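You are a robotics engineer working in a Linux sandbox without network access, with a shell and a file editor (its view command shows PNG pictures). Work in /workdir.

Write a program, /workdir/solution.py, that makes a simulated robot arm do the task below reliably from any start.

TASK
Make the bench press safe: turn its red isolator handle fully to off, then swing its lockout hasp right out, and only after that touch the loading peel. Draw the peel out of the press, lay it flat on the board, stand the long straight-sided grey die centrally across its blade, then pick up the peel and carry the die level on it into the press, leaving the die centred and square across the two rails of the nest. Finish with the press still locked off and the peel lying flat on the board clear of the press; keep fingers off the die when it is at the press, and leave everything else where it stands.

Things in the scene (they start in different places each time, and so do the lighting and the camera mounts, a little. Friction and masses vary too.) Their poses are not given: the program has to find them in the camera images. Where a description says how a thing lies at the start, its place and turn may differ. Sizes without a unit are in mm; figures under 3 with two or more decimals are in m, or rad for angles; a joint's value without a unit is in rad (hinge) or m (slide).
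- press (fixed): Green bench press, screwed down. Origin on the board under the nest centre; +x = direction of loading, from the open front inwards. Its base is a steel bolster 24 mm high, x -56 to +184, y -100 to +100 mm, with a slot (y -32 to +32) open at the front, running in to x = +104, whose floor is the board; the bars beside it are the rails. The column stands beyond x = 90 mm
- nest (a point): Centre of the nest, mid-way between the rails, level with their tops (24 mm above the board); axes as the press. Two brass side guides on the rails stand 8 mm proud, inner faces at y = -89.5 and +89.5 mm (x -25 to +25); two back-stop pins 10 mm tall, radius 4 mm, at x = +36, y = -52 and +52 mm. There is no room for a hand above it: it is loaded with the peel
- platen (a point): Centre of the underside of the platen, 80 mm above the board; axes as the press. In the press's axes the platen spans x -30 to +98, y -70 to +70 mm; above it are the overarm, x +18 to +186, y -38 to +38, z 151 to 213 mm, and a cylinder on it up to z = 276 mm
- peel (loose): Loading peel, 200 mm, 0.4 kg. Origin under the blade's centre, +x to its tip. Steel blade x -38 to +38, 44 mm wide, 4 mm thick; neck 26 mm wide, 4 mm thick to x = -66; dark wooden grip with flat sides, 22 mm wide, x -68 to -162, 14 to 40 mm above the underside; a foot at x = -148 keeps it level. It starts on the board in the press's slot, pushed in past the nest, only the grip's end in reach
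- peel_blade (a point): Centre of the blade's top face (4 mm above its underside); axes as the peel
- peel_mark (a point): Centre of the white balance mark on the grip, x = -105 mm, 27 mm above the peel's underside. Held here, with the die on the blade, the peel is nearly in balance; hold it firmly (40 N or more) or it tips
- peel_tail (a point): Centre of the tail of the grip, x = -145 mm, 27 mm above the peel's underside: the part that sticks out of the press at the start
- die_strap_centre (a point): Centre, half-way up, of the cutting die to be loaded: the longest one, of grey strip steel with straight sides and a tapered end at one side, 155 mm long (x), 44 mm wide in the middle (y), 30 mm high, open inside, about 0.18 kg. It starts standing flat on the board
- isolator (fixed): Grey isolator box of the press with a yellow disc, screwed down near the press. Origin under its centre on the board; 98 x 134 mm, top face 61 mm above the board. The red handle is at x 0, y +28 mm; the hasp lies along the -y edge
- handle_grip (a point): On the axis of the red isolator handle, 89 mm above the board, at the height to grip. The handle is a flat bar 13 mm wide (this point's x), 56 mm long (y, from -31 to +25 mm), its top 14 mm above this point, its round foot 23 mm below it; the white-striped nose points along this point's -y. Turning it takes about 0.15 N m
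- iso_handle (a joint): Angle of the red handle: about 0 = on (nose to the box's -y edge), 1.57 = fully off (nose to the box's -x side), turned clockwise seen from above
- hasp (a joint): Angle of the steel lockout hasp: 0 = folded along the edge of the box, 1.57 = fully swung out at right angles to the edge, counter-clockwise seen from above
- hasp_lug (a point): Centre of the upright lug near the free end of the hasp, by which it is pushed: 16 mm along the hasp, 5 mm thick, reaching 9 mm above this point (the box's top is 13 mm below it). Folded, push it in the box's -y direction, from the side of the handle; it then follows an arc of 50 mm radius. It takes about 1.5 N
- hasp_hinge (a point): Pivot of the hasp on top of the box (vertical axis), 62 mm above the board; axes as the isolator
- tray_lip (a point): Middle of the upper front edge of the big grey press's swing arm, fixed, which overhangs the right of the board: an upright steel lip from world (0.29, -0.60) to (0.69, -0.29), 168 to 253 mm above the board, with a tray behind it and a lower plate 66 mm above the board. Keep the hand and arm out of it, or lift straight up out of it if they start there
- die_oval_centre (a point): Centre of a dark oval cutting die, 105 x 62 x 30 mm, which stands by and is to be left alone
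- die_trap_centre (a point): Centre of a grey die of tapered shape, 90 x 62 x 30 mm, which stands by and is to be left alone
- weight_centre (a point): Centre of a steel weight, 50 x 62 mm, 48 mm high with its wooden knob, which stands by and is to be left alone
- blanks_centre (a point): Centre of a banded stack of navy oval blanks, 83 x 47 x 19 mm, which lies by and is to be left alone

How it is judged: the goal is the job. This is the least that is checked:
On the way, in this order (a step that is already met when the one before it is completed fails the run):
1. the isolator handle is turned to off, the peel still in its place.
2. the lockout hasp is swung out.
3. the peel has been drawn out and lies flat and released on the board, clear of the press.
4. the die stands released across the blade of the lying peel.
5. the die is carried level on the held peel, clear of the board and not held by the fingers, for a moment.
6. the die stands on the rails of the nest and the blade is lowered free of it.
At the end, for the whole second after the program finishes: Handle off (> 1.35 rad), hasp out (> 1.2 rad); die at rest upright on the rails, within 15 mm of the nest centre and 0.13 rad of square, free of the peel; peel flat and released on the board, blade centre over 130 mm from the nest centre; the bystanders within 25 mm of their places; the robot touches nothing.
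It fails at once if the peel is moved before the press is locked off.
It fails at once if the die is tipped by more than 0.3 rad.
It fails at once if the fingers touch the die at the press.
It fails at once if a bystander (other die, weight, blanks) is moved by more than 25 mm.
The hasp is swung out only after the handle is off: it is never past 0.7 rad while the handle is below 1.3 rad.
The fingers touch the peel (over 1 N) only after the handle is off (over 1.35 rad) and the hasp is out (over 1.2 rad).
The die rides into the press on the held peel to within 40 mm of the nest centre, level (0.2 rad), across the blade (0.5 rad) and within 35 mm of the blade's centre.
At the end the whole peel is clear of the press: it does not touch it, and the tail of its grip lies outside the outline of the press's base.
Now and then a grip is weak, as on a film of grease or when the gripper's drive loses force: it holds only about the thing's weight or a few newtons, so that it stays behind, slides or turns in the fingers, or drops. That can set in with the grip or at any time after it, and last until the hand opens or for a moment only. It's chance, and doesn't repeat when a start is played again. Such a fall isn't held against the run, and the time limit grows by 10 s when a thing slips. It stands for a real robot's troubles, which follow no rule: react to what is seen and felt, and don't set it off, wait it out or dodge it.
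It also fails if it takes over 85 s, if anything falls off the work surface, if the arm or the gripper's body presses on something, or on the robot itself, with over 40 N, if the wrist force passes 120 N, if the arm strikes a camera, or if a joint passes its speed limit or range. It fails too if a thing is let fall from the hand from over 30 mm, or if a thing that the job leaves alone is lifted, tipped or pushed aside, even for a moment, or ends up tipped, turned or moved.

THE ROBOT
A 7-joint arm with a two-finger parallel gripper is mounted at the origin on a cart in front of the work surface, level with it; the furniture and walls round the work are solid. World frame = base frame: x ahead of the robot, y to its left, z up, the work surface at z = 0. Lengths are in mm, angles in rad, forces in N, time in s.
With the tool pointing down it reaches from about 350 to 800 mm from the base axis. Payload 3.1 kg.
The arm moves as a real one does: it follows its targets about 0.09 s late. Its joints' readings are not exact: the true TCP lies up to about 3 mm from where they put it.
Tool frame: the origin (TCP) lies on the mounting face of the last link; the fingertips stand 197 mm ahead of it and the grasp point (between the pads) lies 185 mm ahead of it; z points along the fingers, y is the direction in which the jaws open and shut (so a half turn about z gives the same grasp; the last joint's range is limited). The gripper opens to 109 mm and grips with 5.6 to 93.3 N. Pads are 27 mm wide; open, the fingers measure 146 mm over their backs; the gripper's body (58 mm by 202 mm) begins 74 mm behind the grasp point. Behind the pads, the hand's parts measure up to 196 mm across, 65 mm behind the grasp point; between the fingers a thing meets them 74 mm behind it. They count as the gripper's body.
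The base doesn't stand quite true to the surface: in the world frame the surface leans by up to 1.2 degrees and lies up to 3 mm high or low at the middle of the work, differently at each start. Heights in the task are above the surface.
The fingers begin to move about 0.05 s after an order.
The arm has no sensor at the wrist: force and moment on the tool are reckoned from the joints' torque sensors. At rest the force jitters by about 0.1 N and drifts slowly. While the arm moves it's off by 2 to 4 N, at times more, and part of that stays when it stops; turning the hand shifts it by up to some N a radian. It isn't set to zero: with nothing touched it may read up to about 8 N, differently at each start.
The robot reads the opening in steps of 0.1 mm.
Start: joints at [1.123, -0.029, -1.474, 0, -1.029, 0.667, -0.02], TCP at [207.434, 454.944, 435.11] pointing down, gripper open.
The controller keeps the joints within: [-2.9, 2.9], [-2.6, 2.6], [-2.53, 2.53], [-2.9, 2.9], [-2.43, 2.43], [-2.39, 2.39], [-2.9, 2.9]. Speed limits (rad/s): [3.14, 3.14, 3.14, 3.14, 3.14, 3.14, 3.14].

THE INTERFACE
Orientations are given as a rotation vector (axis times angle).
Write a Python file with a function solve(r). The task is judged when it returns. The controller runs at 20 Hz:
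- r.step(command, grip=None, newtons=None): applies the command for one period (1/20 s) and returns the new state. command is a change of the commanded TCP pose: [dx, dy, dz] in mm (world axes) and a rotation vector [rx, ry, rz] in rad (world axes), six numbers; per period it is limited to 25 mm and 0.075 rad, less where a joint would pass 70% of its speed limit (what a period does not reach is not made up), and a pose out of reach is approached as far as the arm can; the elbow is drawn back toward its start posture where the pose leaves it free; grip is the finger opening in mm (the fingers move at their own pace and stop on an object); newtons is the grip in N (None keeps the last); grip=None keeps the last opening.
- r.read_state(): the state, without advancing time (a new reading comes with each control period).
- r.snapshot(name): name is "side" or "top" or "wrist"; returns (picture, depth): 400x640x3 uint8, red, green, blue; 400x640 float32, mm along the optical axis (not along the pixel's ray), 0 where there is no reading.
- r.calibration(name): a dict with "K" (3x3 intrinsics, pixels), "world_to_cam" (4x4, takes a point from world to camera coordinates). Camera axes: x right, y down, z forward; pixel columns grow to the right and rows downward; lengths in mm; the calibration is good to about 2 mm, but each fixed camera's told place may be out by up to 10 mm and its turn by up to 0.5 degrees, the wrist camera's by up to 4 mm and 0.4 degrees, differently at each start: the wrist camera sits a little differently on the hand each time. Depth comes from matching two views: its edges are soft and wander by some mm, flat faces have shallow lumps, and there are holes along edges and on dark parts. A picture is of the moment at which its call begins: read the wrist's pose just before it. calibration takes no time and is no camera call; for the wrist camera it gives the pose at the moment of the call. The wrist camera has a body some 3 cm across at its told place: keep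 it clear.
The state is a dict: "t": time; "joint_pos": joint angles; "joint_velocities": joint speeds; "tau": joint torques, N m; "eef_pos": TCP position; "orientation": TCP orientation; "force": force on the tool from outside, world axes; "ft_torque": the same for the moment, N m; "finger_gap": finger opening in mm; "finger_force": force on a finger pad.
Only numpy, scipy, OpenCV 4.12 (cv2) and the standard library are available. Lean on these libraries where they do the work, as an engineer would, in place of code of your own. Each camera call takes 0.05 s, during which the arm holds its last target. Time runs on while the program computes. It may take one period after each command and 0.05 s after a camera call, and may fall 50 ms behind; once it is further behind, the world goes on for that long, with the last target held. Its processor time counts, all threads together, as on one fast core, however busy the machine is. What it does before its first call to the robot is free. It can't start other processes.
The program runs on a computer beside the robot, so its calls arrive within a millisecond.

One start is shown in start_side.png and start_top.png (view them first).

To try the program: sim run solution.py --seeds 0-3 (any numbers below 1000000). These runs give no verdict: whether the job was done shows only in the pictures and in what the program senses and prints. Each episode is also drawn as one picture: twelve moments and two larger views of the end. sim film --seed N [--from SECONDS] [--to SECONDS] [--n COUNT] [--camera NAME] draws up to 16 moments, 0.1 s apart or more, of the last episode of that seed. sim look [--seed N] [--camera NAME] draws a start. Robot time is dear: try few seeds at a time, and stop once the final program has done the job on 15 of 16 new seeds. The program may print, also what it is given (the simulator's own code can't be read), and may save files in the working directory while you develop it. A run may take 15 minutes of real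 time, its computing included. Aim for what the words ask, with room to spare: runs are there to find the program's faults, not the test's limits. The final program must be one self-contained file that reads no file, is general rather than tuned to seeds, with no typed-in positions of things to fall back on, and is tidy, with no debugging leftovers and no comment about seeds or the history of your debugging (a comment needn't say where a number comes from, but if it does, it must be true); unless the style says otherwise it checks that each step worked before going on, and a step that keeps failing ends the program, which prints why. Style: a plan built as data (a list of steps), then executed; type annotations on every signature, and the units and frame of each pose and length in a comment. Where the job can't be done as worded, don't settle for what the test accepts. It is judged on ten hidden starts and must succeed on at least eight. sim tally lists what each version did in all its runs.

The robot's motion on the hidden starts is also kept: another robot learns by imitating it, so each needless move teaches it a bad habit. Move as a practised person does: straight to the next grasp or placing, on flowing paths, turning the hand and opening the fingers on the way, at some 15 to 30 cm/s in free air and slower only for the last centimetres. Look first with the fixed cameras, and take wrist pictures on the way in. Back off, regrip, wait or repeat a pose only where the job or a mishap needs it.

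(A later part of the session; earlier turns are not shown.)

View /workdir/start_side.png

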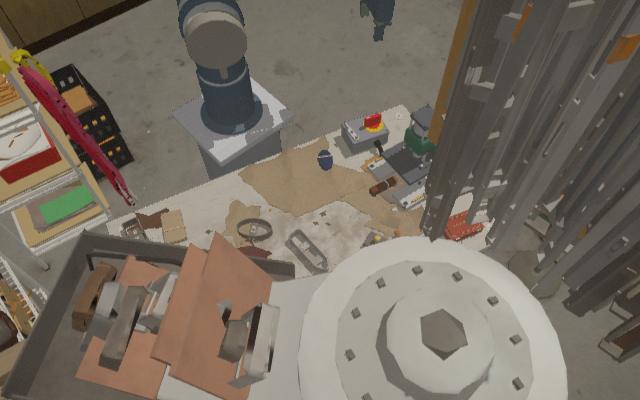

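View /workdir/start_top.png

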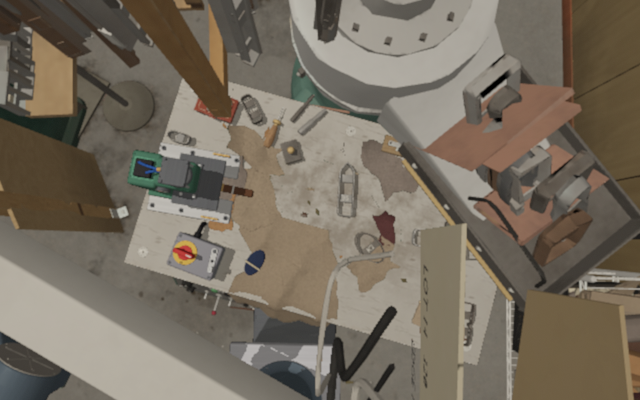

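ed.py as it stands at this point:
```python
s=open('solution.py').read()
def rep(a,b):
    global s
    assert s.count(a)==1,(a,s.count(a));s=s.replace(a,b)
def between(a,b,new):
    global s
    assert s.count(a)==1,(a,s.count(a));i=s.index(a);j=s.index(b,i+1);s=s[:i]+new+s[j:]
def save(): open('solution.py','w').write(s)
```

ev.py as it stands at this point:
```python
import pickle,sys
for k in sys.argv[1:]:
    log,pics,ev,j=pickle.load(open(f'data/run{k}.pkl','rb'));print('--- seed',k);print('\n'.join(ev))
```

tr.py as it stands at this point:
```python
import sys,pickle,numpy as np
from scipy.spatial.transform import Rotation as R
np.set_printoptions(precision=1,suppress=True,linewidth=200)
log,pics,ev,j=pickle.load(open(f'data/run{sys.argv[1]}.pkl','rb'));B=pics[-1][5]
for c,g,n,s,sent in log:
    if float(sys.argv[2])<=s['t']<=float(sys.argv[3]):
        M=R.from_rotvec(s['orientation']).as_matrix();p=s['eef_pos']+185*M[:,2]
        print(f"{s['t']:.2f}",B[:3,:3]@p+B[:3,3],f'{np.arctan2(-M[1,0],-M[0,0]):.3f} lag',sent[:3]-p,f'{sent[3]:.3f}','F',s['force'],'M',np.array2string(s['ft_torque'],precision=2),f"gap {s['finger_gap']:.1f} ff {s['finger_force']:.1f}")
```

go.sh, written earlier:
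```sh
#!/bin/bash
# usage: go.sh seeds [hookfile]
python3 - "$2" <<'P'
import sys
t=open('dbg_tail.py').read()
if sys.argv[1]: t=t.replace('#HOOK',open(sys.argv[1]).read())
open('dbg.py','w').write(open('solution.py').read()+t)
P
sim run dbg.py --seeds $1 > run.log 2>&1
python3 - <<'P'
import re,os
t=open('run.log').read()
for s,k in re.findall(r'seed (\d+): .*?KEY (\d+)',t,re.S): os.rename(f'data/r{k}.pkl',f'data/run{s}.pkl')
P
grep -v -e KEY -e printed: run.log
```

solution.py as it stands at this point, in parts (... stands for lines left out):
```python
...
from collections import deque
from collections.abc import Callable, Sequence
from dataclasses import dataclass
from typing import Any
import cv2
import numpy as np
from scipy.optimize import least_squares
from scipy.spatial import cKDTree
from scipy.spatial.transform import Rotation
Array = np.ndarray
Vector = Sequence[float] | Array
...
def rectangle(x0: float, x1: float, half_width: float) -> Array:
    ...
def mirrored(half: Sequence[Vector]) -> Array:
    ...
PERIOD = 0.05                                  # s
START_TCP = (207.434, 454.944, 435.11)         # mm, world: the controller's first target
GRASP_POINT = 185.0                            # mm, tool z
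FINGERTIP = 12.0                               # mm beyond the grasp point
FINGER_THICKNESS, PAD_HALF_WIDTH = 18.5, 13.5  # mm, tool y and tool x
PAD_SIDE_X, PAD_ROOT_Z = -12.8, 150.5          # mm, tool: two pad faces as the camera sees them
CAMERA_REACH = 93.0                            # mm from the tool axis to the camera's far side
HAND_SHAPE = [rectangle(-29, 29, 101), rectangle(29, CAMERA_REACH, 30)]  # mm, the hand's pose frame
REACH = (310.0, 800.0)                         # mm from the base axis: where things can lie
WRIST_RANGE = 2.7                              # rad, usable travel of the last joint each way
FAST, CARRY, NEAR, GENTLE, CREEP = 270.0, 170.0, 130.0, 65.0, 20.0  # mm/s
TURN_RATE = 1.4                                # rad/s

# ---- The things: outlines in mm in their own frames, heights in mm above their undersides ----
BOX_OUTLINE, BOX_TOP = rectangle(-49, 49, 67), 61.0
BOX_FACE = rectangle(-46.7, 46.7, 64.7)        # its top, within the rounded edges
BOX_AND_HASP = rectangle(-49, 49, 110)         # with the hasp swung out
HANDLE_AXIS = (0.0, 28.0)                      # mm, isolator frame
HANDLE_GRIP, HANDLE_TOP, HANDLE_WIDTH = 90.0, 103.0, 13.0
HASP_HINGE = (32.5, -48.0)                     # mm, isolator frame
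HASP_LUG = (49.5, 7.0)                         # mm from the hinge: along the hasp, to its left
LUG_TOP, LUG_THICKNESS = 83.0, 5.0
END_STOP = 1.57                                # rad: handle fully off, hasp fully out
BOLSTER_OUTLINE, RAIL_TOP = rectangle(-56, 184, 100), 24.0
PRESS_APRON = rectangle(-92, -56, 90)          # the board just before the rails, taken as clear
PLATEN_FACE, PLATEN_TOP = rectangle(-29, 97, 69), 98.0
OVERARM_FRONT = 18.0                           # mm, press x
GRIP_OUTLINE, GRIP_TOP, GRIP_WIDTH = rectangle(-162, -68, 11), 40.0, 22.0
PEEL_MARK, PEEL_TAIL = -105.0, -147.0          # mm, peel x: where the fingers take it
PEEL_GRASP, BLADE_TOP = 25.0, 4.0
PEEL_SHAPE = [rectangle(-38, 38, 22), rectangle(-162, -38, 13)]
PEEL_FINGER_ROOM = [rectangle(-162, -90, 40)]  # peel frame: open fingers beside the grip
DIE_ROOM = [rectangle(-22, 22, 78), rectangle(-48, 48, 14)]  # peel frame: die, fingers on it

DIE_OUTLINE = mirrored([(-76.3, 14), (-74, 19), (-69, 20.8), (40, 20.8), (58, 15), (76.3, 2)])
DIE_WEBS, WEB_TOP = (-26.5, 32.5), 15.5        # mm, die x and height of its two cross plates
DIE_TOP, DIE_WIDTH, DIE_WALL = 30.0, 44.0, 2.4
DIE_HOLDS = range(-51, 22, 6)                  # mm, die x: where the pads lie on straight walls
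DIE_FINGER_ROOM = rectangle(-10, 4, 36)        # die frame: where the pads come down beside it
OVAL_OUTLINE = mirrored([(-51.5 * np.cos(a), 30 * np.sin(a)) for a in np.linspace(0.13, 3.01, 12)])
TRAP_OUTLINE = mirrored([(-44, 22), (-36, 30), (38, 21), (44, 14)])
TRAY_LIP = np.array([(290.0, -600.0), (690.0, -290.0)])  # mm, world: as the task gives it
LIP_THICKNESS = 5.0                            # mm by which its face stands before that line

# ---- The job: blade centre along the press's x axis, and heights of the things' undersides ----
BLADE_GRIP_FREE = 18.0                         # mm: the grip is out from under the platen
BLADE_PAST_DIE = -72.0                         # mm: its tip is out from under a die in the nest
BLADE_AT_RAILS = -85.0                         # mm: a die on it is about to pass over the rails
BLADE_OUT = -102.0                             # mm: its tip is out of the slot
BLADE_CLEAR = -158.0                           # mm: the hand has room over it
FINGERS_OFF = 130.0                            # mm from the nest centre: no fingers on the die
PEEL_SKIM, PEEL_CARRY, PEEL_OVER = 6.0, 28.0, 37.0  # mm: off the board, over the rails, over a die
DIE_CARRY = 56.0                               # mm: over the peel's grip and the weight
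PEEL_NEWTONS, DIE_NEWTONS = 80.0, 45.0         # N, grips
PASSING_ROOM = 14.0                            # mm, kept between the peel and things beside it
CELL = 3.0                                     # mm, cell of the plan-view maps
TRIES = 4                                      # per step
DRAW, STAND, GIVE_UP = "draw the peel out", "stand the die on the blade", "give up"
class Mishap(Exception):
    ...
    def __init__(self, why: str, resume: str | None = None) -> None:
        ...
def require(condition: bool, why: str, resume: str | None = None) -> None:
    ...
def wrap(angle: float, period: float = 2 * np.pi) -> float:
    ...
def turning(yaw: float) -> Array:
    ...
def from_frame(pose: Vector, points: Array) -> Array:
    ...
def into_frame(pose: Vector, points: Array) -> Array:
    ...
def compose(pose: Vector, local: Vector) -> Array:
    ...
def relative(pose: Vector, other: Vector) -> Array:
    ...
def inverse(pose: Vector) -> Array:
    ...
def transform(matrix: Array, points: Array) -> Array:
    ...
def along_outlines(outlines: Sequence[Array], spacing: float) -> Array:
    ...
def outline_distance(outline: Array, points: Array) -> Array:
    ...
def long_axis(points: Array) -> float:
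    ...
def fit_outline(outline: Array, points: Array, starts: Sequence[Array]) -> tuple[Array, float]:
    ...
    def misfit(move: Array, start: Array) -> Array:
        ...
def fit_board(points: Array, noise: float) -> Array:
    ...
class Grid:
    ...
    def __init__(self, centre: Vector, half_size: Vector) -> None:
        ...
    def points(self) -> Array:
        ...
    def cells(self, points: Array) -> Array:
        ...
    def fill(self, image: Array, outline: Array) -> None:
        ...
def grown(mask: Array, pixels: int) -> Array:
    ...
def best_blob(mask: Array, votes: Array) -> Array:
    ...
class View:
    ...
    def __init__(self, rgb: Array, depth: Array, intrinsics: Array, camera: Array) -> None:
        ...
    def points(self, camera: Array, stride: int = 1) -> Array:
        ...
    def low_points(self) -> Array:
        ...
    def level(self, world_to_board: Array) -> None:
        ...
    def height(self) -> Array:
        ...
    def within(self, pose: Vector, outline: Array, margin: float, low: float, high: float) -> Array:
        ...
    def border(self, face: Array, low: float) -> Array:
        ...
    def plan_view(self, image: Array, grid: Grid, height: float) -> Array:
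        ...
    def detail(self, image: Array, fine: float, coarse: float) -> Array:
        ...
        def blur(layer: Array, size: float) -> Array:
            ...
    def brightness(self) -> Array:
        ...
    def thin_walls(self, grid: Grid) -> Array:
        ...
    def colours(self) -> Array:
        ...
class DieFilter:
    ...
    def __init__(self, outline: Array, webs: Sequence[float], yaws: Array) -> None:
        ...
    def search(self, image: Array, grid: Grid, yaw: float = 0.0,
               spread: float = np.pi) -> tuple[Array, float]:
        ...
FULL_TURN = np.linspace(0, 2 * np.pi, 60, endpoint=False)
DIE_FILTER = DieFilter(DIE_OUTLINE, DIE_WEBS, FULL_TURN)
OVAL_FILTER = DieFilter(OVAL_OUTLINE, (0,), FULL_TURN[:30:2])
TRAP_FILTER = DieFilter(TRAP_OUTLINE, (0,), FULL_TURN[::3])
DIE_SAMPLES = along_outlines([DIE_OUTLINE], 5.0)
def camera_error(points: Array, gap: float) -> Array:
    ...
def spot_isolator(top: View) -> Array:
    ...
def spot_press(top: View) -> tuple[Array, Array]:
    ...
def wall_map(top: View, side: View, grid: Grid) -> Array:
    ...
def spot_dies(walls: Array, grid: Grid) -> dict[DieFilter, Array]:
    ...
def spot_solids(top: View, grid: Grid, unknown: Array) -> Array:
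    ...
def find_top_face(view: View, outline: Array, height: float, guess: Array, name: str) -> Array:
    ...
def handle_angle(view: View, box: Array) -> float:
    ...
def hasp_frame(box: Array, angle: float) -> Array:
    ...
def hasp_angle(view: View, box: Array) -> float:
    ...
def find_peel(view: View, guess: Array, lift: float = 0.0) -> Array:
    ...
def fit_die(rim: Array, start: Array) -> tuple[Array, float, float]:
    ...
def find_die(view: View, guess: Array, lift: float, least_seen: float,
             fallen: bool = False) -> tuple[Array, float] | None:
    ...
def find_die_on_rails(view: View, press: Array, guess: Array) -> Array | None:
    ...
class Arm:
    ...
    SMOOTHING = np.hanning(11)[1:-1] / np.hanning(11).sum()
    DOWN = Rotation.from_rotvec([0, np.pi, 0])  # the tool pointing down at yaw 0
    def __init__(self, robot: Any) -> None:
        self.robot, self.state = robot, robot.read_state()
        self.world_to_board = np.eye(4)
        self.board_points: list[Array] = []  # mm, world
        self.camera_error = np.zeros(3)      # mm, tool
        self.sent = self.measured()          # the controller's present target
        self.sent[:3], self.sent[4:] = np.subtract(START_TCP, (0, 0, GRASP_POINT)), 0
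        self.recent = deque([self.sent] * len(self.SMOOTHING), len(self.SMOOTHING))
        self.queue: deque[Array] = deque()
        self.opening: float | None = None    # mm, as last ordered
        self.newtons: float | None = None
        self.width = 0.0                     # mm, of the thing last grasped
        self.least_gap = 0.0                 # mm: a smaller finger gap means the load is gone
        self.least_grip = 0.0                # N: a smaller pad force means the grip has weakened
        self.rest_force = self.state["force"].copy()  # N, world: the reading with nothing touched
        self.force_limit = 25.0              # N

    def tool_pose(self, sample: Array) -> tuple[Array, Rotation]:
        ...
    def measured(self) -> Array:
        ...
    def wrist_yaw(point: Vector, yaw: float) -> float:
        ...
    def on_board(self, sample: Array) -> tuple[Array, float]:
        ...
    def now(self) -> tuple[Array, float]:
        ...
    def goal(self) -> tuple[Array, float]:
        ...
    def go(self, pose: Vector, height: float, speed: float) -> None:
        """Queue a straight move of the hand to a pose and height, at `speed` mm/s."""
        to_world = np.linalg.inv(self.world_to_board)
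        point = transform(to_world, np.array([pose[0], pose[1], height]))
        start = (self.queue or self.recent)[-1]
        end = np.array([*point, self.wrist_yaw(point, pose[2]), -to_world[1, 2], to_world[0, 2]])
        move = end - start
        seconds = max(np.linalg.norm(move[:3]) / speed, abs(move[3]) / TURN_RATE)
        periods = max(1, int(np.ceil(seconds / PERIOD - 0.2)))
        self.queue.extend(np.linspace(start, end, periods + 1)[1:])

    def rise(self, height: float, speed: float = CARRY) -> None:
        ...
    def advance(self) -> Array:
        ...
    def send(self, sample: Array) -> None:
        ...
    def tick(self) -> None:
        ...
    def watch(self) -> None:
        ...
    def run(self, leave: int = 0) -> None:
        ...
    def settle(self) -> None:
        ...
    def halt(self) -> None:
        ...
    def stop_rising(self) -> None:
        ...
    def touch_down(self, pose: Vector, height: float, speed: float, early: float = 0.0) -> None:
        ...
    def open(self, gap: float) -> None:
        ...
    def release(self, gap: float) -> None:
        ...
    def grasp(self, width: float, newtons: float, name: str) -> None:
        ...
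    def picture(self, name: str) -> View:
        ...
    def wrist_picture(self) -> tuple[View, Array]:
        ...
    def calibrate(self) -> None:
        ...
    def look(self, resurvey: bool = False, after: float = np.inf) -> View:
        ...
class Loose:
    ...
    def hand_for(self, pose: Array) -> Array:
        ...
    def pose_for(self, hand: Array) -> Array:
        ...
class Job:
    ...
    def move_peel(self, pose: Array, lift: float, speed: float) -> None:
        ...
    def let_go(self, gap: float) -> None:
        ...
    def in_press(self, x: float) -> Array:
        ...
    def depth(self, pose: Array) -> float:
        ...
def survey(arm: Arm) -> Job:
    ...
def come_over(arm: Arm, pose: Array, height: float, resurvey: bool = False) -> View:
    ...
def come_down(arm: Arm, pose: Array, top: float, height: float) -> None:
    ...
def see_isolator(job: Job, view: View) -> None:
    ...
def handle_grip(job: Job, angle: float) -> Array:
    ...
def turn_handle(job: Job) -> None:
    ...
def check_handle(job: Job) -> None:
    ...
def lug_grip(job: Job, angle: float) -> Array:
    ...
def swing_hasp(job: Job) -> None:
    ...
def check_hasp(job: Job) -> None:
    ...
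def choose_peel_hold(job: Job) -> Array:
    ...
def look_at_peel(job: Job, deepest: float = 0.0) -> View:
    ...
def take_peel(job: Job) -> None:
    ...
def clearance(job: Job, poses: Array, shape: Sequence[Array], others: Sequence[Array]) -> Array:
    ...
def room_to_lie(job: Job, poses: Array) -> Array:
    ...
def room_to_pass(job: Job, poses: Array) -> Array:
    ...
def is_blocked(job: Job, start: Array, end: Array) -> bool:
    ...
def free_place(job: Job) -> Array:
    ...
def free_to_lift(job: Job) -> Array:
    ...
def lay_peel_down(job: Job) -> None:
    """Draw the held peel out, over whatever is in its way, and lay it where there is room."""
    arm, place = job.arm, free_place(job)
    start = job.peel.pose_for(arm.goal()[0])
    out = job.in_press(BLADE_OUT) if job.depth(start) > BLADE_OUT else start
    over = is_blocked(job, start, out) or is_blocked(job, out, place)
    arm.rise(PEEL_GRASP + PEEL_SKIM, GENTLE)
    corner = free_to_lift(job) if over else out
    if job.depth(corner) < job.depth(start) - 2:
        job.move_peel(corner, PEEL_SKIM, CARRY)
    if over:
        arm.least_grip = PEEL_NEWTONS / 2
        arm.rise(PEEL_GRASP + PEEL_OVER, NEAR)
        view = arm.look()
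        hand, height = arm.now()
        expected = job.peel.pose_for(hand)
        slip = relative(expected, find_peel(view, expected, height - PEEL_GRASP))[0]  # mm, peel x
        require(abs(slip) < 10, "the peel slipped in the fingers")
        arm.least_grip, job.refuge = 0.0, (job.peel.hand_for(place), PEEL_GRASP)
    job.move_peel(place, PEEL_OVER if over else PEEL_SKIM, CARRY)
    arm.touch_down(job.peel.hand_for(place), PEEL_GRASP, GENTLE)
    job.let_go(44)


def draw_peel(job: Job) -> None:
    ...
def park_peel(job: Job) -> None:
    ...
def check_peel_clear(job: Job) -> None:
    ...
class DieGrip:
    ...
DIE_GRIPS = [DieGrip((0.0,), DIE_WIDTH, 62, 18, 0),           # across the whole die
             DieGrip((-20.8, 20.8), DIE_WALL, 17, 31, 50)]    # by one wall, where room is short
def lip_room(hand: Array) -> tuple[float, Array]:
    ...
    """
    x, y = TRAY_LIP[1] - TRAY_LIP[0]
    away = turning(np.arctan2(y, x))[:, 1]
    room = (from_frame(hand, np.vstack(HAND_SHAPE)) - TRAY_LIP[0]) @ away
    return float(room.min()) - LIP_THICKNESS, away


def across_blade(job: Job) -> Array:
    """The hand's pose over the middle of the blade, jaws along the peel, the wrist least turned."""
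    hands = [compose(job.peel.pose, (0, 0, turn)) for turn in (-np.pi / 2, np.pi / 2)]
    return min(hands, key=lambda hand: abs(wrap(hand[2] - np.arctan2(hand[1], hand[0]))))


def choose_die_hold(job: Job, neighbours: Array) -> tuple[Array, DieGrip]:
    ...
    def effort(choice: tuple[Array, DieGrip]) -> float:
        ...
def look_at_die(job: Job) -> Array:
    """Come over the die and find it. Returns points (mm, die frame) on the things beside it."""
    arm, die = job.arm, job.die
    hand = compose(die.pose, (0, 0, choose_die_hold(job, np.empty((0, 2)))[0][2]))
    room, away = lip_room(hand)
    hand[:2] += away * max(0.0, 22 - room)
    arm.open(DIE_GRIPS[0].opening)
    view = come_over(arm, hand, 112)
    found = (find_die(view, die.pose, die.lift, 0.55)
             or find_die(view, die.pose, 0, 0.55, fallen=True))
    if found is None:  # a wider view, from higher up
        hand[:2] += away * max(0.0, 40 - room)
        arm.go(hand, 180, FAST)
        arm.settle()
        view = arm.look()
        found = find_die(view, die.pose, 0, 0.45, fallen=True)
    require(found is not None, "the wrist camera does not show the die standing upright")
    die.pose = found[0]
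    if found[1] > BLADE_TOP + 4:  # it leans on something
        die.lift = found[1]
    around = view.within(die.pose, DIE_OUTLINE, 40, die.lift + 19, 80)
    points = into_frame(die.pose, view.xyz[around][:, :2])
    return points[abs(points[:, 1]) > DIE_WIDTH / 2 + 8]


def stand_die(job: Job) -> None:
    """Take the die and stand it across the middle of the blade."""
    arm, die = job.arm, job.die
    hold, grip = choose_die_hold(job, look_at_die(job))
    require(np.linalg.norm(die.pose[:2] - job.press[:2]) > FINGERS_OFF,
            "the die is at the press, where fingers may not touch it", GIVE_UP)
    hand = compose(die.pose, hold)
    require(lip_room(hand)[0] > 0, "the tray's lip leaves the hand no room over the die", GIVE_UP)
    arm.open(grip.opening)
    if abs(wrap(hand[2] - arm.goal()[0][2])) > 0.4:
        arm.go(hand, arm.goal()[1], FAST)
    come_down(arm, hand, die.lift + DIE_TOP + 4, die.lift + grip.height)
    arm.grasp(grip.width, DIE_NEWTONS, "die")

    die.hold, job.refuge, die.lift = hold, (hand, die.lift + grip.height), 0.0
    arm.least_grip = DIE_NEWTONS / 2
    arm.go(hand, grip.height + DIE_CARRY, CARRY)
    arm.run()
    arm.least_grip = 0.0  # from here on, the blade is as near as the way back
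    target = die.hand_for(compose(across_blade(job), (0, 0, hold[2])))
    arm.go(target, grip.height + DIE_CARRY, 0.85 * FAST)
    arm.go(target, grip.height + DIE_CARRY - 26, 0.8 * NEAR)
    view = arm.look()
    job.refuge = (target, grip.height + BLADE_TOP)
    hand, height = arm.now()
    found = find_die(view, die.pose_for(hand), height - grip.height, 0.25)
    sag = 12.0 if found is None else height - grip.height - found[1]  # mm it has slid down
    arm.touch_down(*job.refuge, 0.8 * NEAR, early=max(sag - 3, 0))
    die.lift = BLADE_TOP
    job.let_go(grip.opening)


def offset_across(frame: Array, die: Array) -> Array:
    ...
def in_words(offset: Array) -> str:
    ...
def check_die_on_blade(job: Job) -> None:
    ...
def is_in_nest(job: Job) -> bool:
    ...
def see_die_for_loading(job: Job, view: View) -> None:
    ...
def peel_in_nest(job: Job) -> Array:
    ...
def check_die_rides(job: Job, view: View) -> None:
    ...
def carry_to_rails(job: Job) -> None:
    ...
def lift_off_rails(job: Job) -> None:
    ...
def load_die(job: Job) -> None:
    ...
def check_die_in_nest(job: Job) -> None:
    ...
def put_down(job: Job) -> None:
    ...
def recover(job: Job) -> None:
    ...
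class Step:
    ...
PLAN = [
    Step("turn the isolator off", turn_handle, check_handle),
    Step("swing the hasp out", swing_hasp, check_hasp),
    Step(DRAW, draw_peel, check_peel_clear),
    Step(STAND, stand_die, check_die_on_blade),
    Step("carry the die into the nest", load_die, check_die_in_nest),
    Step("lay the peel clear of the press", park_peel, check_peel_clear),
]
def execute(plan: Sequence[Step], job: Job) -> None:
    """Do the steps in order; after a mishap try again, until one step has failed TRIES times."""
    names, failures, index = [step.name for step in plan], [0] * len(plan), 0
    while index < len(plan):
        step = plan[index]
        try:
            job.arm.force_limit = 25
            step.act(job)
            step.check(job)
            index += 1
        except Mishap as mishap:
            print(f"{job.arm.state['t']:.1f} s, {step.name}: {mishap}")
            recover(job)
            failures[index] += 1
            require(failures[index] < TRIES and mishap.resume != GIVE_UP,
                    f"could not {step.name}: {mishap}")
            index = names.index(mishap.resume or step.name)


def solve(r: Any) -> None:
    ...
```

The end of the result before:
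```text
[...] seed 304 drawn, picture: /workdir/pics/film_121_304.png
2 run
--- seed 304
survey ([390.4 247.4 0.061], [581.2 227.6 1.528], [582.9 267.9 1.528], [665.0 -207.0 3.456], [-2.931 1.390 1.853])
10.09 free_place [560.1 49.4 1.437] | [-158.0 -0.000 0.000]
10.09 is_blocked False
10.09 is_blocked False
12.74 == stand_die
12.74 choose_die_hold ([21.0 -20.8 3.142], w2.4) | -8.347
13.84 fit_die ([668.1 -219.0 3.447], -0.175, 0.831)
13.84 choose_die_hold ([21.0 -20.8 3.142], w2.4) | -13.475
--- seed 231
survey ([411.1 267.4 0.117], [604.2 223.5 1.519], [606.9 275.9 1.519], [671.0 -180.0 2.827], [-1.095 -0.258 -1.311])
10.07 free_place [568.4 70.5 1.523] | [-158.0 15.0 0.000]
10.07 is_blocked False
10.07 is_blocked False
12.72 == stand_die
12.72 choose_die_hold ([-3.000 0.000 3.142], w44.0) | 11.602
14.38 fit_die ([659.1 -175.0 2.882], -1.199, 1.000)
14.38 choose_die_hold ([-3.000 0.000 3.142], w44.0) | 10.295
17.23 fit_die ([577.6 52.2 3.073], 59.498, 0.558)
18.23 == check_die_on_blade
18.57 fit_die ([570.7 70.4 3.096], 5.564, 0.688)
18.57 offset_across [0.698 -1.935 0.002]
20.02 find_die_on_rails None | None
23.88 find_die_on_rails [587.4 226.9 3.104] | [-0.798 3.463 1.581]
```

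```bash
cd /workdir && cat > e27.py <<'E'
from ed import *
rep('''LIP_THICKNESS = 5.0                            # mm by which its face stands before that line
''','''LIP_THICKNESS = 5.0                            # mm by which its face stands before that line
LIP_UNDERSIDE = 168.0                          # mm, height
''')
rep('''        self.force_limit = 25.0              # N
''','''        self.force_limit = 25.0              # N
        self.lean = UPRIGHT                  # rad to the hand's left, about a height (mm)
''')
rep('''TURN_RATE = 1.4                                # rad/s
''','''TURN_RATE = 1.4                                # rad/s
UPRIGHT = (0.0, 0.0)                           # rad, mm: no lean of the hand
''')
rep('''        """Queue a straight move of the hand to a pose and height, at `speed` mm/s."""
        to_world = np.linalg.inv(self.world_to_board)
        point = transform(to_world, np.array([pose[0], pose[1], height]))
        start = (self.queue or self.recent)[-1]
        end = np.array([*point, self.wrist_yaw(point, pose[2]), -to_world[1, 2], to_world[0, 2]])
''','''        """Queue a straight move of the hand to a pose and height, at `speed` mm/s.

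        While the hand leans, so does the line over the pose on which it rises and sinks.
        """
        to_world, (lean, pivot) = np.linalg.inv(self.world_to_board), self.lean
        x, y, yaw = compose(pose, (0, lean * (height - pivot), 0))
        point = transform(to_world, np.array([x, y, height]))
        tilt = (-to_world[1, 2], to_world[0, 2]) - lean * turning(yaw)[:, 0]
        start = (self.queue or self.recent)[-1]
        end = np.array([*point, self.wrist_yaw(point, yaw), *tilt])
''')
rep('''def across_blade(''','''def lean_from_lip(hand: Array, height: float) -> tuple[float, float]:
    """How the hand must lean (rad to its left, about a height in mm) to clear the tray's lip."""
    room, away = lip_room(hand)
    if room > 4:
        return UPRIGHT
    lean = (7 - room) / (LIP_UNDERSIDE - height)
    # The die leans with the fingers as they close, so this is kept well short of tipping it.
    require(lean < 0.21, "the tray's lip leaves the hand no room over the die", GIVE_UP)
    return lean * np.sign(away @ turning(hand[2])[:, 1]), height


def across_blade(''')
rep('''    require(lip_room(hand)[0] > 0, "the tray's lip leaves the hand no room over the die", GIVE_UP)
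''','''    arm.lean = lean_from_lip(hand, die.lift + grip.height)
''')
rep('''    arm.least_grip = 0.0  # from here on, the blade is as near as the way back
    target = die.hand_for(compose(across_blade(job), (0, 0, hold[2])))
''','''    target = die.hand_for(compose(across_blade(job), (0, 0, hold[2])))
    # From here on, the blade is as near as the way back.
    arm.least_grip, arm.lean, job.refuge = 0.0, UPRIGHT, (target, grip.height + BLADE_TOP)
''')
rep('''    view = arm.look()
    job.refuge = (target, grip.height + BLADE_TOP)
''','''    view = arm.look()
''')
rep('''            job.arm.force_limit = 25
''','''            job.arm.force_limit, job.arm.lean = 25, UPRIGHT
''')
save()
E
python3 e27.py; python3 -m pyflakes solution.py; awk 'length>100{print FNR": "$0}' solution.py; ./go.sh 304,16 && python3 ev.py 304 16 | awk '/^---/||/stand_die/{p=1} /load_die/{p=0} p&&!/handle|hasp|top_face|peel/||/^---/||/rails/'; python3 tr.py 304 14 16.6 | cut -c1-150; sim tally | tail -2
```

```text
seed 304: ran (27.13 s, 0.28 s of it while the program computed)
  peaks (forces smoothed over 0.04 s; joint_speed as a share of its limit): {'wrist_N': 11.25, 'joint_speed': 0.51}
    Done after 25.2 s.
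seed 16: ran (26.67 s, 0.32 s of it while the program computed)
  peaks (forces smoothed over 0.04 s; joint_speed as a share of its limit): {'wrist_N': 10.44, 'joint_speed': 0.5}
    Done after 24.8 s.
seed 16 drawn, picture: /workdir/pics/film_123_16.png
seed 304 drawn, picture: /workdir/pics/film_123_304.png
2 run
--- seed 304
survey ([390.4 247.4 0.061], [581.2 227.6 1.528], [582.9 267.9 1.528], [665.0 -207.0 3.456], [-2.931 1.390 1.853])
9.97 free_place [560.0 49.5 1.437] | [-158.0 -0.000 0.000]
9.97 is_blocked False
9.97 is_blocked False
12.62 == stand_die
12.62 choose_die_hold ([21.0 -20.8 3.142], w2.4) | -8.559
13.72 fit_die ([668.7 -218.8 3.453], -0.241, 0.831)
13.72 choose_die_hold ([21.0 -20.8 3.142], w2.4) | -13.797
16.73 fit_die ([570.7 28.7 3.030], 60.471, 0.649)
17.77 == check_die_on_blade
18.07 fit_die ([561.3 46.8 2.996], 4.913, 0.753)
18.07 offset_across [0.717 -0.850 -0.013]
19.52 find_die_on_rails None | None
23.43 find_die_on_rails [579.0 205.6 3.021] | [-0.759 1.907 1.584]
--- seed 16
survey ([381.4 215.4 0.078], [591.2 204.4 1.560], [591.7 256.1 1.560], [623.0 -213.0 4.189], [2.267 -0.052 -0.857])
10.27 free_place [582.6 50.3 1.508] | [-158.0 -0.000 0.000]
10.27 is_blocked False
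10.27 is_blocked False
12.87 == stand_die
12.87 choose_die_hold ([-33.0 0.000 3.142], w44.0) | 9.414
13.57 fit_die ([628.1 -206.4 4.158], -0.985, 0.831)
13.57 choose_die_hold ([-45.0 0.000 3.142], w44.0) | 10.009
16.37 fit_die ([589.0 22.3 3.197], 60.390, 0.338)
17.37 == check_die_on_blade
17.72 fit_die ([585.0 47.9 3.086], 5.518, 0.494)
17.72 offset_across [0.262 -1.901 0.007]
19.17 find_die_on_rails None | None
22.97 find_die_on_rails [588.6 208.0 3.085] | [-0.292 3.992 1.577]
14.03 [ 630.5 -173.    88.4] 0.312 lag [ 0.4 -0.2 -3.8] 0.314 F [-0.4  1.8  0.4] M [ 0.1   0.03 -0.02] gap 30.3 ff 0.0
14.07 [ 630.4 -175.3   83.5] 0.311 lag [ 1.5 -0.5 -3. ] 0.314 F [0.5 0.9 1. ] M [0.02 0.   0.03] gap 21.9 ff 0.0
14.12 [ 631.1 -178.1   79.1] 0.311 lag [ 2.  -1.3 -2.5] 0.313 F [-0.9  1.5  1.4] M [ 0.06  0.09 -0.02] gap 18.7 ff 0.0
14.18 [ 632.7 -181.5   75.2] 0.311 lag [ 2.  -2.  -2.4] 0.313 F [-0.4  2.2  1.8] M [ 0.11  0.07 -0.02] gap 17.6 ff 0.0
14.22 [ 634.6 -185.4   71.4] 0.311 lag [ 1.6 -2.5 -2.4] 0.312 F [ 0.7  2.8 -1.2] M [ 0.28 -0.01  0.01] gap 17.2 ff 0.0
14.28 [ 636.2 -189.1   67.3] 0.311 lag [ 1.6 -2.9 -2.2] 0.312 F [0.3 3.2 1.8] M [0.21 0.03 0.01] gap 17.1 ff 0.0
14.32 [ 637.3 -192.5   63.3] 0.312 lag [ 1.8 -3.2 -2.3] 0.312 F [1.1 1.2 0.3] M [0.17 0.   0.03] gap 17.1 ff 0.0
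14.38 [ 638.7 -195.6   59.8] 0.312 lag [ 1.4 -3.1 -3.2] 0.311 F [0.7 2.8 0.7] M [0.29 0.04 0.05] gap 17.0 ff 0.0
14.43 [ 640.7 -198.4   56.3] 0.312 lag [ 0.2 -2.6 -4.4] 0.311 F [-0.6 -0.3  0.8] M [ 0.13  0.1  -0.04] gap 17.0 ff 0.0
14.47 [ 642.2 -200.6   52. ] 0.312 lag [-0.7 -2.  -5. ] 0.311 F [0.4 2.7 1.1] M [ 0.28  0.01 -0.01] gap 17.0 ff 0.0
14.53 [ 642.4 -202.1   46.8] 0.312 lag [-0.6 -1.5 -4.5] 0.311 F [ 0.5 -0.6  2.2] M [0.07 0.02 0.  ] gap 17.0 ff 0.0
14.57 [ 641.8 -203.1   41.2] 0.311 lag [ 0.2 -1.3 -3.1] 0.311 F [1.4 2.3 1.6] M [ 0.22 -0.    0.07] gap 17.0 ff 0.0
14.62 [ 641.1 -203.3   36.1] 0.311 lag [ 1.1 -1.6 -1.2] 0.311 F [-0.2 -0.1 -0.3] M [0.18 0.08 0.01] gap 17.0 ff 0.0
14.68 [ 640.7 -203.4   32.3] 0.311 lag [ 1.6 -1.7  0.4] 0.311 F [ 0.2  1.4 -1.8] M [0.33 0.06 0.02] gap 17.0 ff 0.0
14.72 [ 640.6 -204.    30.2] 0.311 lag [ 1.7 -1.3  1.3] 0.311 F [-1.1  1.6 -0.3] M [ 0.26  0.15 -0.04] gap 17.0 ff 0.0
14.78 [ 641.1 -204.7   29.7] 0.311 lag [ 1.3 -0.8  1.3] 0.311 F [-1.3  3.1 -0.3] M [ 0.36  0.16 -0.05] gap 12.6 ff 0.0
14.82 [ 641.8 -205.1   30.2] 0.311 lag [ 0.5 -0.3  0.7] 0.311 F [-2.   2.  -1.1] M [ 0.3   0.17 -0.07] gap 5.3 ff 0.1
14.88 [ 642.2 -205.3   30.5] 0.310 lag [ 0.2 -0.2  0.4] 0.311 F [-1.4  0.5 -0.3] M [ 0.07  0.11 -0.18] gap 2.6 ff 45.0
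14.93 [ 642.2 -205.2   30.2] 0.310 lag [ 0.2 -0.2  0.7] 0.311 F [-0.   1.5  5. ] M [ 0.29 -0.02  0.02] gap 2.6 ff 44.8
14.97 [ 642.2 -205.2   30.3] 0.311 lag [ 0.2 -0.2  0.6] 0.311 F [ 0.3  1.2 -0.5] M [0.34 0.09 0.01] gap 2.6 ff 44.8
15.03 [ 642.2 -205.2   30.3] 0.311 lag [ 0.2 -0.2  0.8] 0.311 F [-0.1  1.7  2.4] M [0.29 0.06 0.  ] gap 2.6 ff 44.8
15.07 [ 642.2 -205.2   30.4] 0.311 lag [ 0.2 -0.1  1.4] 0.311 F [ 0.   0.9 -0.3] M [ 0.28  0.1  -0.01] gap 2.6 ff 44.8
15.12 [ 641.6 -205.1   30.7] 0.310 lag [0.7 0.  2.8] 0.311 F [ 0.8 -0.6 -1.3] M [0.22 0.1  0.03] gap 2.6 ff 44.8
15.18 [ 640.8 -204.9   32.2] 0.310 lag [1.4 0.3 4.6] 0.311 F [ 0.6 -0.7 -3.1] M [0.28 0.11 0.03] gap 2.6 ff 44.8
15.22 [ 639.8 -204.9   35.5] 0.309 lag [2.1 0.9 6. ] 0.311 F [ 0.2  1.3 -2.5] M [0.34 0.16 0.02] gap 2.6 ff 44.8
15.28 [ 639.3 -204.7   41. ] 0.308 lag [2.3 1.6 6.8] 0.311 F [-0.7  1.5 -3.4] M [ 0.38  0.23 -0.02] gap 2.6 ff 44.8
15.32 [ 639.6 -204.1   48.4] 0.309 lag [1.7 2.1 6.6] 0.311 F [-1.9  1.5 -2.6] M [ 0.35  0.29 -0.08] gap 2.6 ff 44.8
15.38 [ 640.6 -203.    57.3] 0.309 lag [0.3 2.3 5.5] 0.311 F [-0.9  1.7 -3. ] M [ 0.4   0.21 -0.04] gap 2.6 ff 44.8
15.43 [ 641.6 -201.5   66.5] 0.308 lag [-1.4  2.8  3.6] 0.309 F [-1.  1. -1.] M [ 0.3   0.18 -0.04] gap 2.6 ff 44.8
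15.47 [ 642.  -199.3   74.9] 0.305 lag [-3.   3.9  1.5] 0.305 F [1.  0.3 0.7] M [0.18 0.04 0.04] gap 2.6 ff 44.8
15.53 [ 641.4 -195.7   81.5] 0.300 lag [-4.2  5.3 -0.3] 0.298 F [-0.4 -3.2  1.1] M [-0.05  0.15 -0.03] gap 2.6 ff 44.8
15.57 [ 639.8 -190.2   86.2] 0.291 lag [-5.1  6.6 -1.8] 0.287 F [ 1.1  0.2 -0.8] M [0.21 0.03 0.02] gap 2.6 ff 44.8
15.62 [ 636.9 -182.5   88.8] 0.280 lag [-5.3  7.6 -2.6] 0.274 F [ 0.4 -0.3 -0.4] M [ 0.15  0.05 -0.01] gap 2.6 ff 44.8
15.68 [ 632.5 -173.1   89.6] 0.266 lag [-4.4  8.  -2.7] 0.257 F [ 1.1  0.2 -0.2] M [0.2  0.07 0.05] gap 2.6 ff 44.8
15.72 [ 627.7 -162.6   89.4] 0.250 lag [-3.6  8.  -2.4] 0.240 F [ 0.1  0.8 -0.6] M [0.24 0.16 0.  ] gap 2.6 ff 44.8
15.78 [ 623.5 -151.6   89.1] 0.234 lag [-3.2  7.7 -2.1] 0.222 F [-0.1 -0.2 -1.8] M [0.24 0.14 0.  ] gap 2.6 ff 44.8
15.82 [ 619.6 -140.6   89. ] 0.217 lag [-3.2  7.4 -2. ] 0.204 F [-0.9 -0.4 -1.2] M [ 0.19  0.19 -0.02] gap 2.6 ff 44.8
15.88 [ 615.8 -129.8   89.1] 0.200 lag [-3.2  7.2 -2. ] 0.187 F [ 0.6  1.4 -2. ] M [0.31 0.1  0.02] gap 2.6 ff 44.8
15.93 [ 612.  -119.1   89.2] 0.182 lag [-3.4  7.2 -2.2] 0.169 F [-0.1  0.9 -1.6] M [ 0.26  0.14 -0.  ] gap 2.6 ff 44.8
15.97 [ 608.2 -108.4   89.4] 0.164 lag [-3.5  7.2 -2.3] 0.151 F [ 0.1  2.6 -1.6] M [ 0.33  0.12 -0.01] gap 2.6 ff 44.8
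16.02 [604.4 -97.7  89.5] 0.147 lag [-3.6  7.2 -2.4] 0.133 F [-0.6  0.9 -1.7] M [ 0.22  0.16 -0.03] gap 2.6 ff 44.8
16.07 [600.6 -87.   89.5] 0.129 lag [-3.6  7.2 -2.5] 0.116 F [-1.   3.7 -1.8] M [ 0.38  0.17 -0.05] gap 2.6 ff 44.8
16.12 [596.7 -76.4  89.6] 0.111 lag [-3.7  7.2 -2.5] 0.098 F [ 1.2  0.9 -1.4] M [0.19 0.04 0.03] gap 2.6 ff 44.8
16.18 [592.9 -65.7  89.7] 0.093 lag [-3.7  7.2 -2.6] 0.080 F [ 0.8  1.2 -2.8] M [0.26 0.04 0.02] gap 2.6 ff 44.8
16.23 [589.  -55.   89.7] 0.076 lag [-3.8  7.2 -2.7] 0.062 F [ 1.6  0.4 -0.1] M [0.09 0.03 0.06] gap 2.6 ff 44.8
16.27 [585.2 -44.4  89.8] 0.058 lag [-3.9  7.2 -2.7] 0.045 F [ 0.6  2.  -1.4] M [ 0.23  0.07 -0.  ] gap 2.6 ff 44.8
16.32 [581.4 -33.7  89.8] 0.040 lag [-3.9  7.2 -2.8] 0.027 F [-0.2  1.8 -0.4] M [ 0.17  0.12 -0.02] gap 2.6 ff 44.8
16.38 [577.5 -23.   89.9] 0.022 lag [-4.   7.2 -2.8] 0.009 F [ 0.7  0.8 -1.2] M [0.13 0.06 0.02] gap 2.6 ff 44.8
16.43 [573.7 -12.3  90. ] 0.005 lag [-4.   7.2 -2.9] -0.009 F [-1.6  2.7 -2.5] M [ 0.29  0.19 -0.09] gap 2.6 ff 44.8
16.48 [569.8  -1.6  90. ] -0.013 lag [-4.1  7.2 -2.9] -0.026 F [ 2.4  2.7 -2.7] M [ 0.28 -0.07  0.05] gap 2.6 ff 44.8
16.52 [566.    9.   90.1] -0.031 lag [-4.1  7.2 -3. ] -0.044 F [-0.   2.8 -1. ] M [ 0.2   0.1  -0.04] gap 2.6 ff 44.8
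16.57 [562.1  19.7  90.1] -0.049 lag [-4.2  7.2 -3. ] -0.062 F [0.6 1.4 1.5] M [0.03 0.1  0.01] gap 2.6 ff 44.8
version 16, dbg.py: 2 runs, on seeds 16,304; peak wrist force 11 N, highest fall 0 mm, largest shift of a thing to be left alone 0 mm
The program as it stands hasn't run.
```

```bash
cd /workdir && sed -i 's/DIE_HOLDS = range(-51, 22, 6) /DIE_HOLDS = range(-33, 22, 6) /' solution.py && sim film --seed 304 --from 14.6 --to 15.7 --n 12 --camera wrist; python3 t_plan.py | grep -v -e '\[-3.  0.\] 44' | awk '{print $1,$(NF-3),$(NF-2),$(NF-1),$NF}'; sed -n 1,104p solution.py; cp "$(ls -t pics/part_*304.png | head -1)" a.png
```

View /workdir/a.png

```text
picture: /workdir/pics/part_6_304.png
16 -3. -20.8] 2.4 13
210 9. -20.8] 2.4 9
231 [9. 0.] 44.0 10
304 21. -20.8] 2.4 -4
"""Lock off a bench press, then load a cutting die into it with the peel.

Units are mm, rad, N and s throughout.

Frames
  world  the robot's base frame.
  board  the world frame, tilted and raised so that z = 0 is the work surface.
  tool   z along the fingers, y across the jaws; the wrist camera sits on its -x side.
  Press, isolator, peel and die each have the frame that the task gives them.

A "pose" is planar, (x mm, y mm, yaw rad), and in the board frame unless noted; a "height" is
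mm above the board, and a "lift" is the height of a thing's underside. An "outline" is a list of
corners (mm) in its thing's frame. The hand's pose and height are those of its grasp point, with
yaw towards the camera. Speeds are mm/s; margins, tolerances and finger gaps are mm or rad.
"""
from collections import deque
from collections.abc import Callable, Sequence
from dataclasses import dataclass
from typing import Any

import cv2
import numpy as np
from scipy.optimize import least_squares
from scipy.spatial import cKDTree
from scipy.spatial.transform import Rotation

Array = np.ndarray
Vector = Sequence[float] | Array
cv2.setNumThreads(1)


def rectangle(x0: float, x1: float, half_width: float) -> Array:
    """Corners (mm) of a rectangle that lies along its frame's x axis."""
    return np.array([(x0, -half_width), (x1, -half_width), (x1, half_width), (x0, half_width)])


def mirrored(half: Sequence[Vector]) -> Array:
    """Closed outline (mm) from its y > 0 half."""
    return np.vstack([half, np.array(half)[::-1] * (1, -1)])


# ---- The robot ----
PERIOD = 0.05                                  # s
START_TCP = (207.434, 454.944, 435.11)         # mm, world: the controller's first target
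GRASP_POINT = 185.0                            # mm, tool z
FINGERTIP = 12.0                               # mm beyond the grasp point
FINGER_THICKNESS, PAD_HALF_WIDTH = 18.5, 13.5  # mm, tool y and tool x
PAD_SIDE_X, PAD_ROOT_Z = -12.8, 150.5          # mm, tool: two pad faces as the camera sees them
CAMERA_REACH = 93.0                            # mm from the tool axis to the camera's far side
HAND_SHAPE = [rectangle(-29, 29, 101), rectangle(29, CAMERA_REACH, 30)]  # mm, the hand's pose frame
REACH = (310.0, 800.0)                         # mm from the base axis: where things can lie
WRIST_RANGE = 2.7                              # rad, usable travel of the last joint each way
FAST, CARRY, NEAR, GENTLE, CREEP = 270.0, 170.0, 130.0, 65.0, 20.0  # mm/s
TURN_RATE = 1.4                                # rad/s
UPRIGHT = (0.0, 0.0)                           # rad, mm: no lean of the hand

# ---- The things: outlines in mm in their own frames, heights in mm above their undersides ----
BOX_OUTLINE, BOX_TOP = rectangle(-49, 49, 67), 61.0
BOX_FACE = rectangle(-46.7, 46.7, 64.7)        # its top, within the rounded edges
BOX_AND_HASP = rectangle(-49, 49, 110)         # with the hasp swung out
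HANDLE_AXIS = (0.0, 28.0)                      # mm, isolator frame
HANDLE_GRIP, HANDLE_TOP, HANDLE_WIDTH = 90.0, 103.0, 13.0
HASP_HINGE = (32.5, -48.0)                     # mm, isolator frame
HASP_LUG = (49.5, 7.0)                         # mm from the hinge: along the hasp, to its left
LUG_TOP, LUG_THICKNESS = 83.0, 5.0
END_STOP = 1.57                                # rad: handle fully off, hasp fully out

BOLSTER_OUTLINE, RAIL_TOP = rectangle(-56, 184, 100), 24.0
PRESS_APRON = rectangle(-92, -56, 90)          # the board just before the rails, taken as clear
PLATEN_FACE, PLATEN_TOP = rectangle(-29, 97, 69), 98.0
OVERARM_FRONT = 18.0                           # mm, press x

GRIP_OUTLINE, GRIP_TOP, GRIP_WIDTH = rectangle(-162, -68, 11), 40.0, 22.0
PEEL_MARK, PEEL_TAIL = -105.0, -147.0          # mm, peel x: where the fingers take it
PEEL_GRASP, BLADE_TOP = 25.0, 4.0
PEEL_SHAPE = [rectangle(-38, 38, 22), rectangle(-162, -38, 13)]
PEEL_FINGER_ROOM = [rectangle(-162, -90, 40)]  # peel frame: open fingers beside the grip
DIE_ROOM = [rectangle(-22, 22, 78), rectangle(-48, 48, 14)]  # peel frame: die, fingers on it

DIE_OUTLINE = mirrored([(-76.3, 14), (-74, 19), (-69, 20.8), (40, 20.8), (58, 15), (76.3, 2)])
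DIE_WEBS, WEB_TOP = (-26.5, 32.5), 15.5        # mm, die x and height of its two cross plates
DIE_TOP, DIE_WIDTH, DIE_WALL = 30.0, 44.0, 2.4
DIE_HOLDS = range(-33, 22, 6)                  # mm, die x: where the pads lie on straight walls
DIE_FINGER_ROOM = rectangle(-10, 4, 36)        # die frame: where the pads come down beside it
OVAL_OUTLINE = mirrored([(-51.5 * np.cos(a), 30 * np.sin(a)) for a in np.linspace(0.13, 3.01, 12)])
TRAP_OUTLINE = mirrored([(-44, 22), (-36, 30), (38, 21), (44, 14)])
TRAY_LIP = np.array([(290.0, -600.0), (690.0, -290.0)])  # mm, world: as the task gives it
LIP_THICKNESS = 5.0                            # mm by which its face stands before that line
LIP_UNDERSIDE = 168.0                          # mm, height

# ---- The job: blade centre along the press's x axis, and heights of the things' undersides ----
BLADE_GRIP_FREE = 18.0                         # mm: the grip is out from under the platen
BLADE_PAST_DIE = -72.0                         # mm: its tip is out from under a die in the nest
BLADE_AT_RAILS = -85.0                         # mm: a die on it is about to pass over the rails
BLADE_OUT = -102.0                             # mm: its tip is out of the slot
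BLADE_CLEAR = -158.0                           # mm: the hand has room over it
FINGERS_OFF = 130.0                            # mm from the nest centre: no fingers on the die
PEEL_SKIM, PEEL_CARRY, PEEL_OVER = 6.0, 28.0, 37.0  # mm: off the board, over the rails, over a die
DIE_CARRY = 56.0                               # mm: over the peel's grip and the weight
PEEL_NEWTONS, DIE_NEWTONS = 80.0, 45.0         # N, grips
PASSING_ROOM = 14.0                            # mm, kept between the peel and things beside it
CELL = 3.0                                     # mm, cell of the plan-view maps
TRIES = 4                                      # per step
DRAW, STAND, GIVE_UP = "draw the peel out", "stand the die on the blade", "give up"
```

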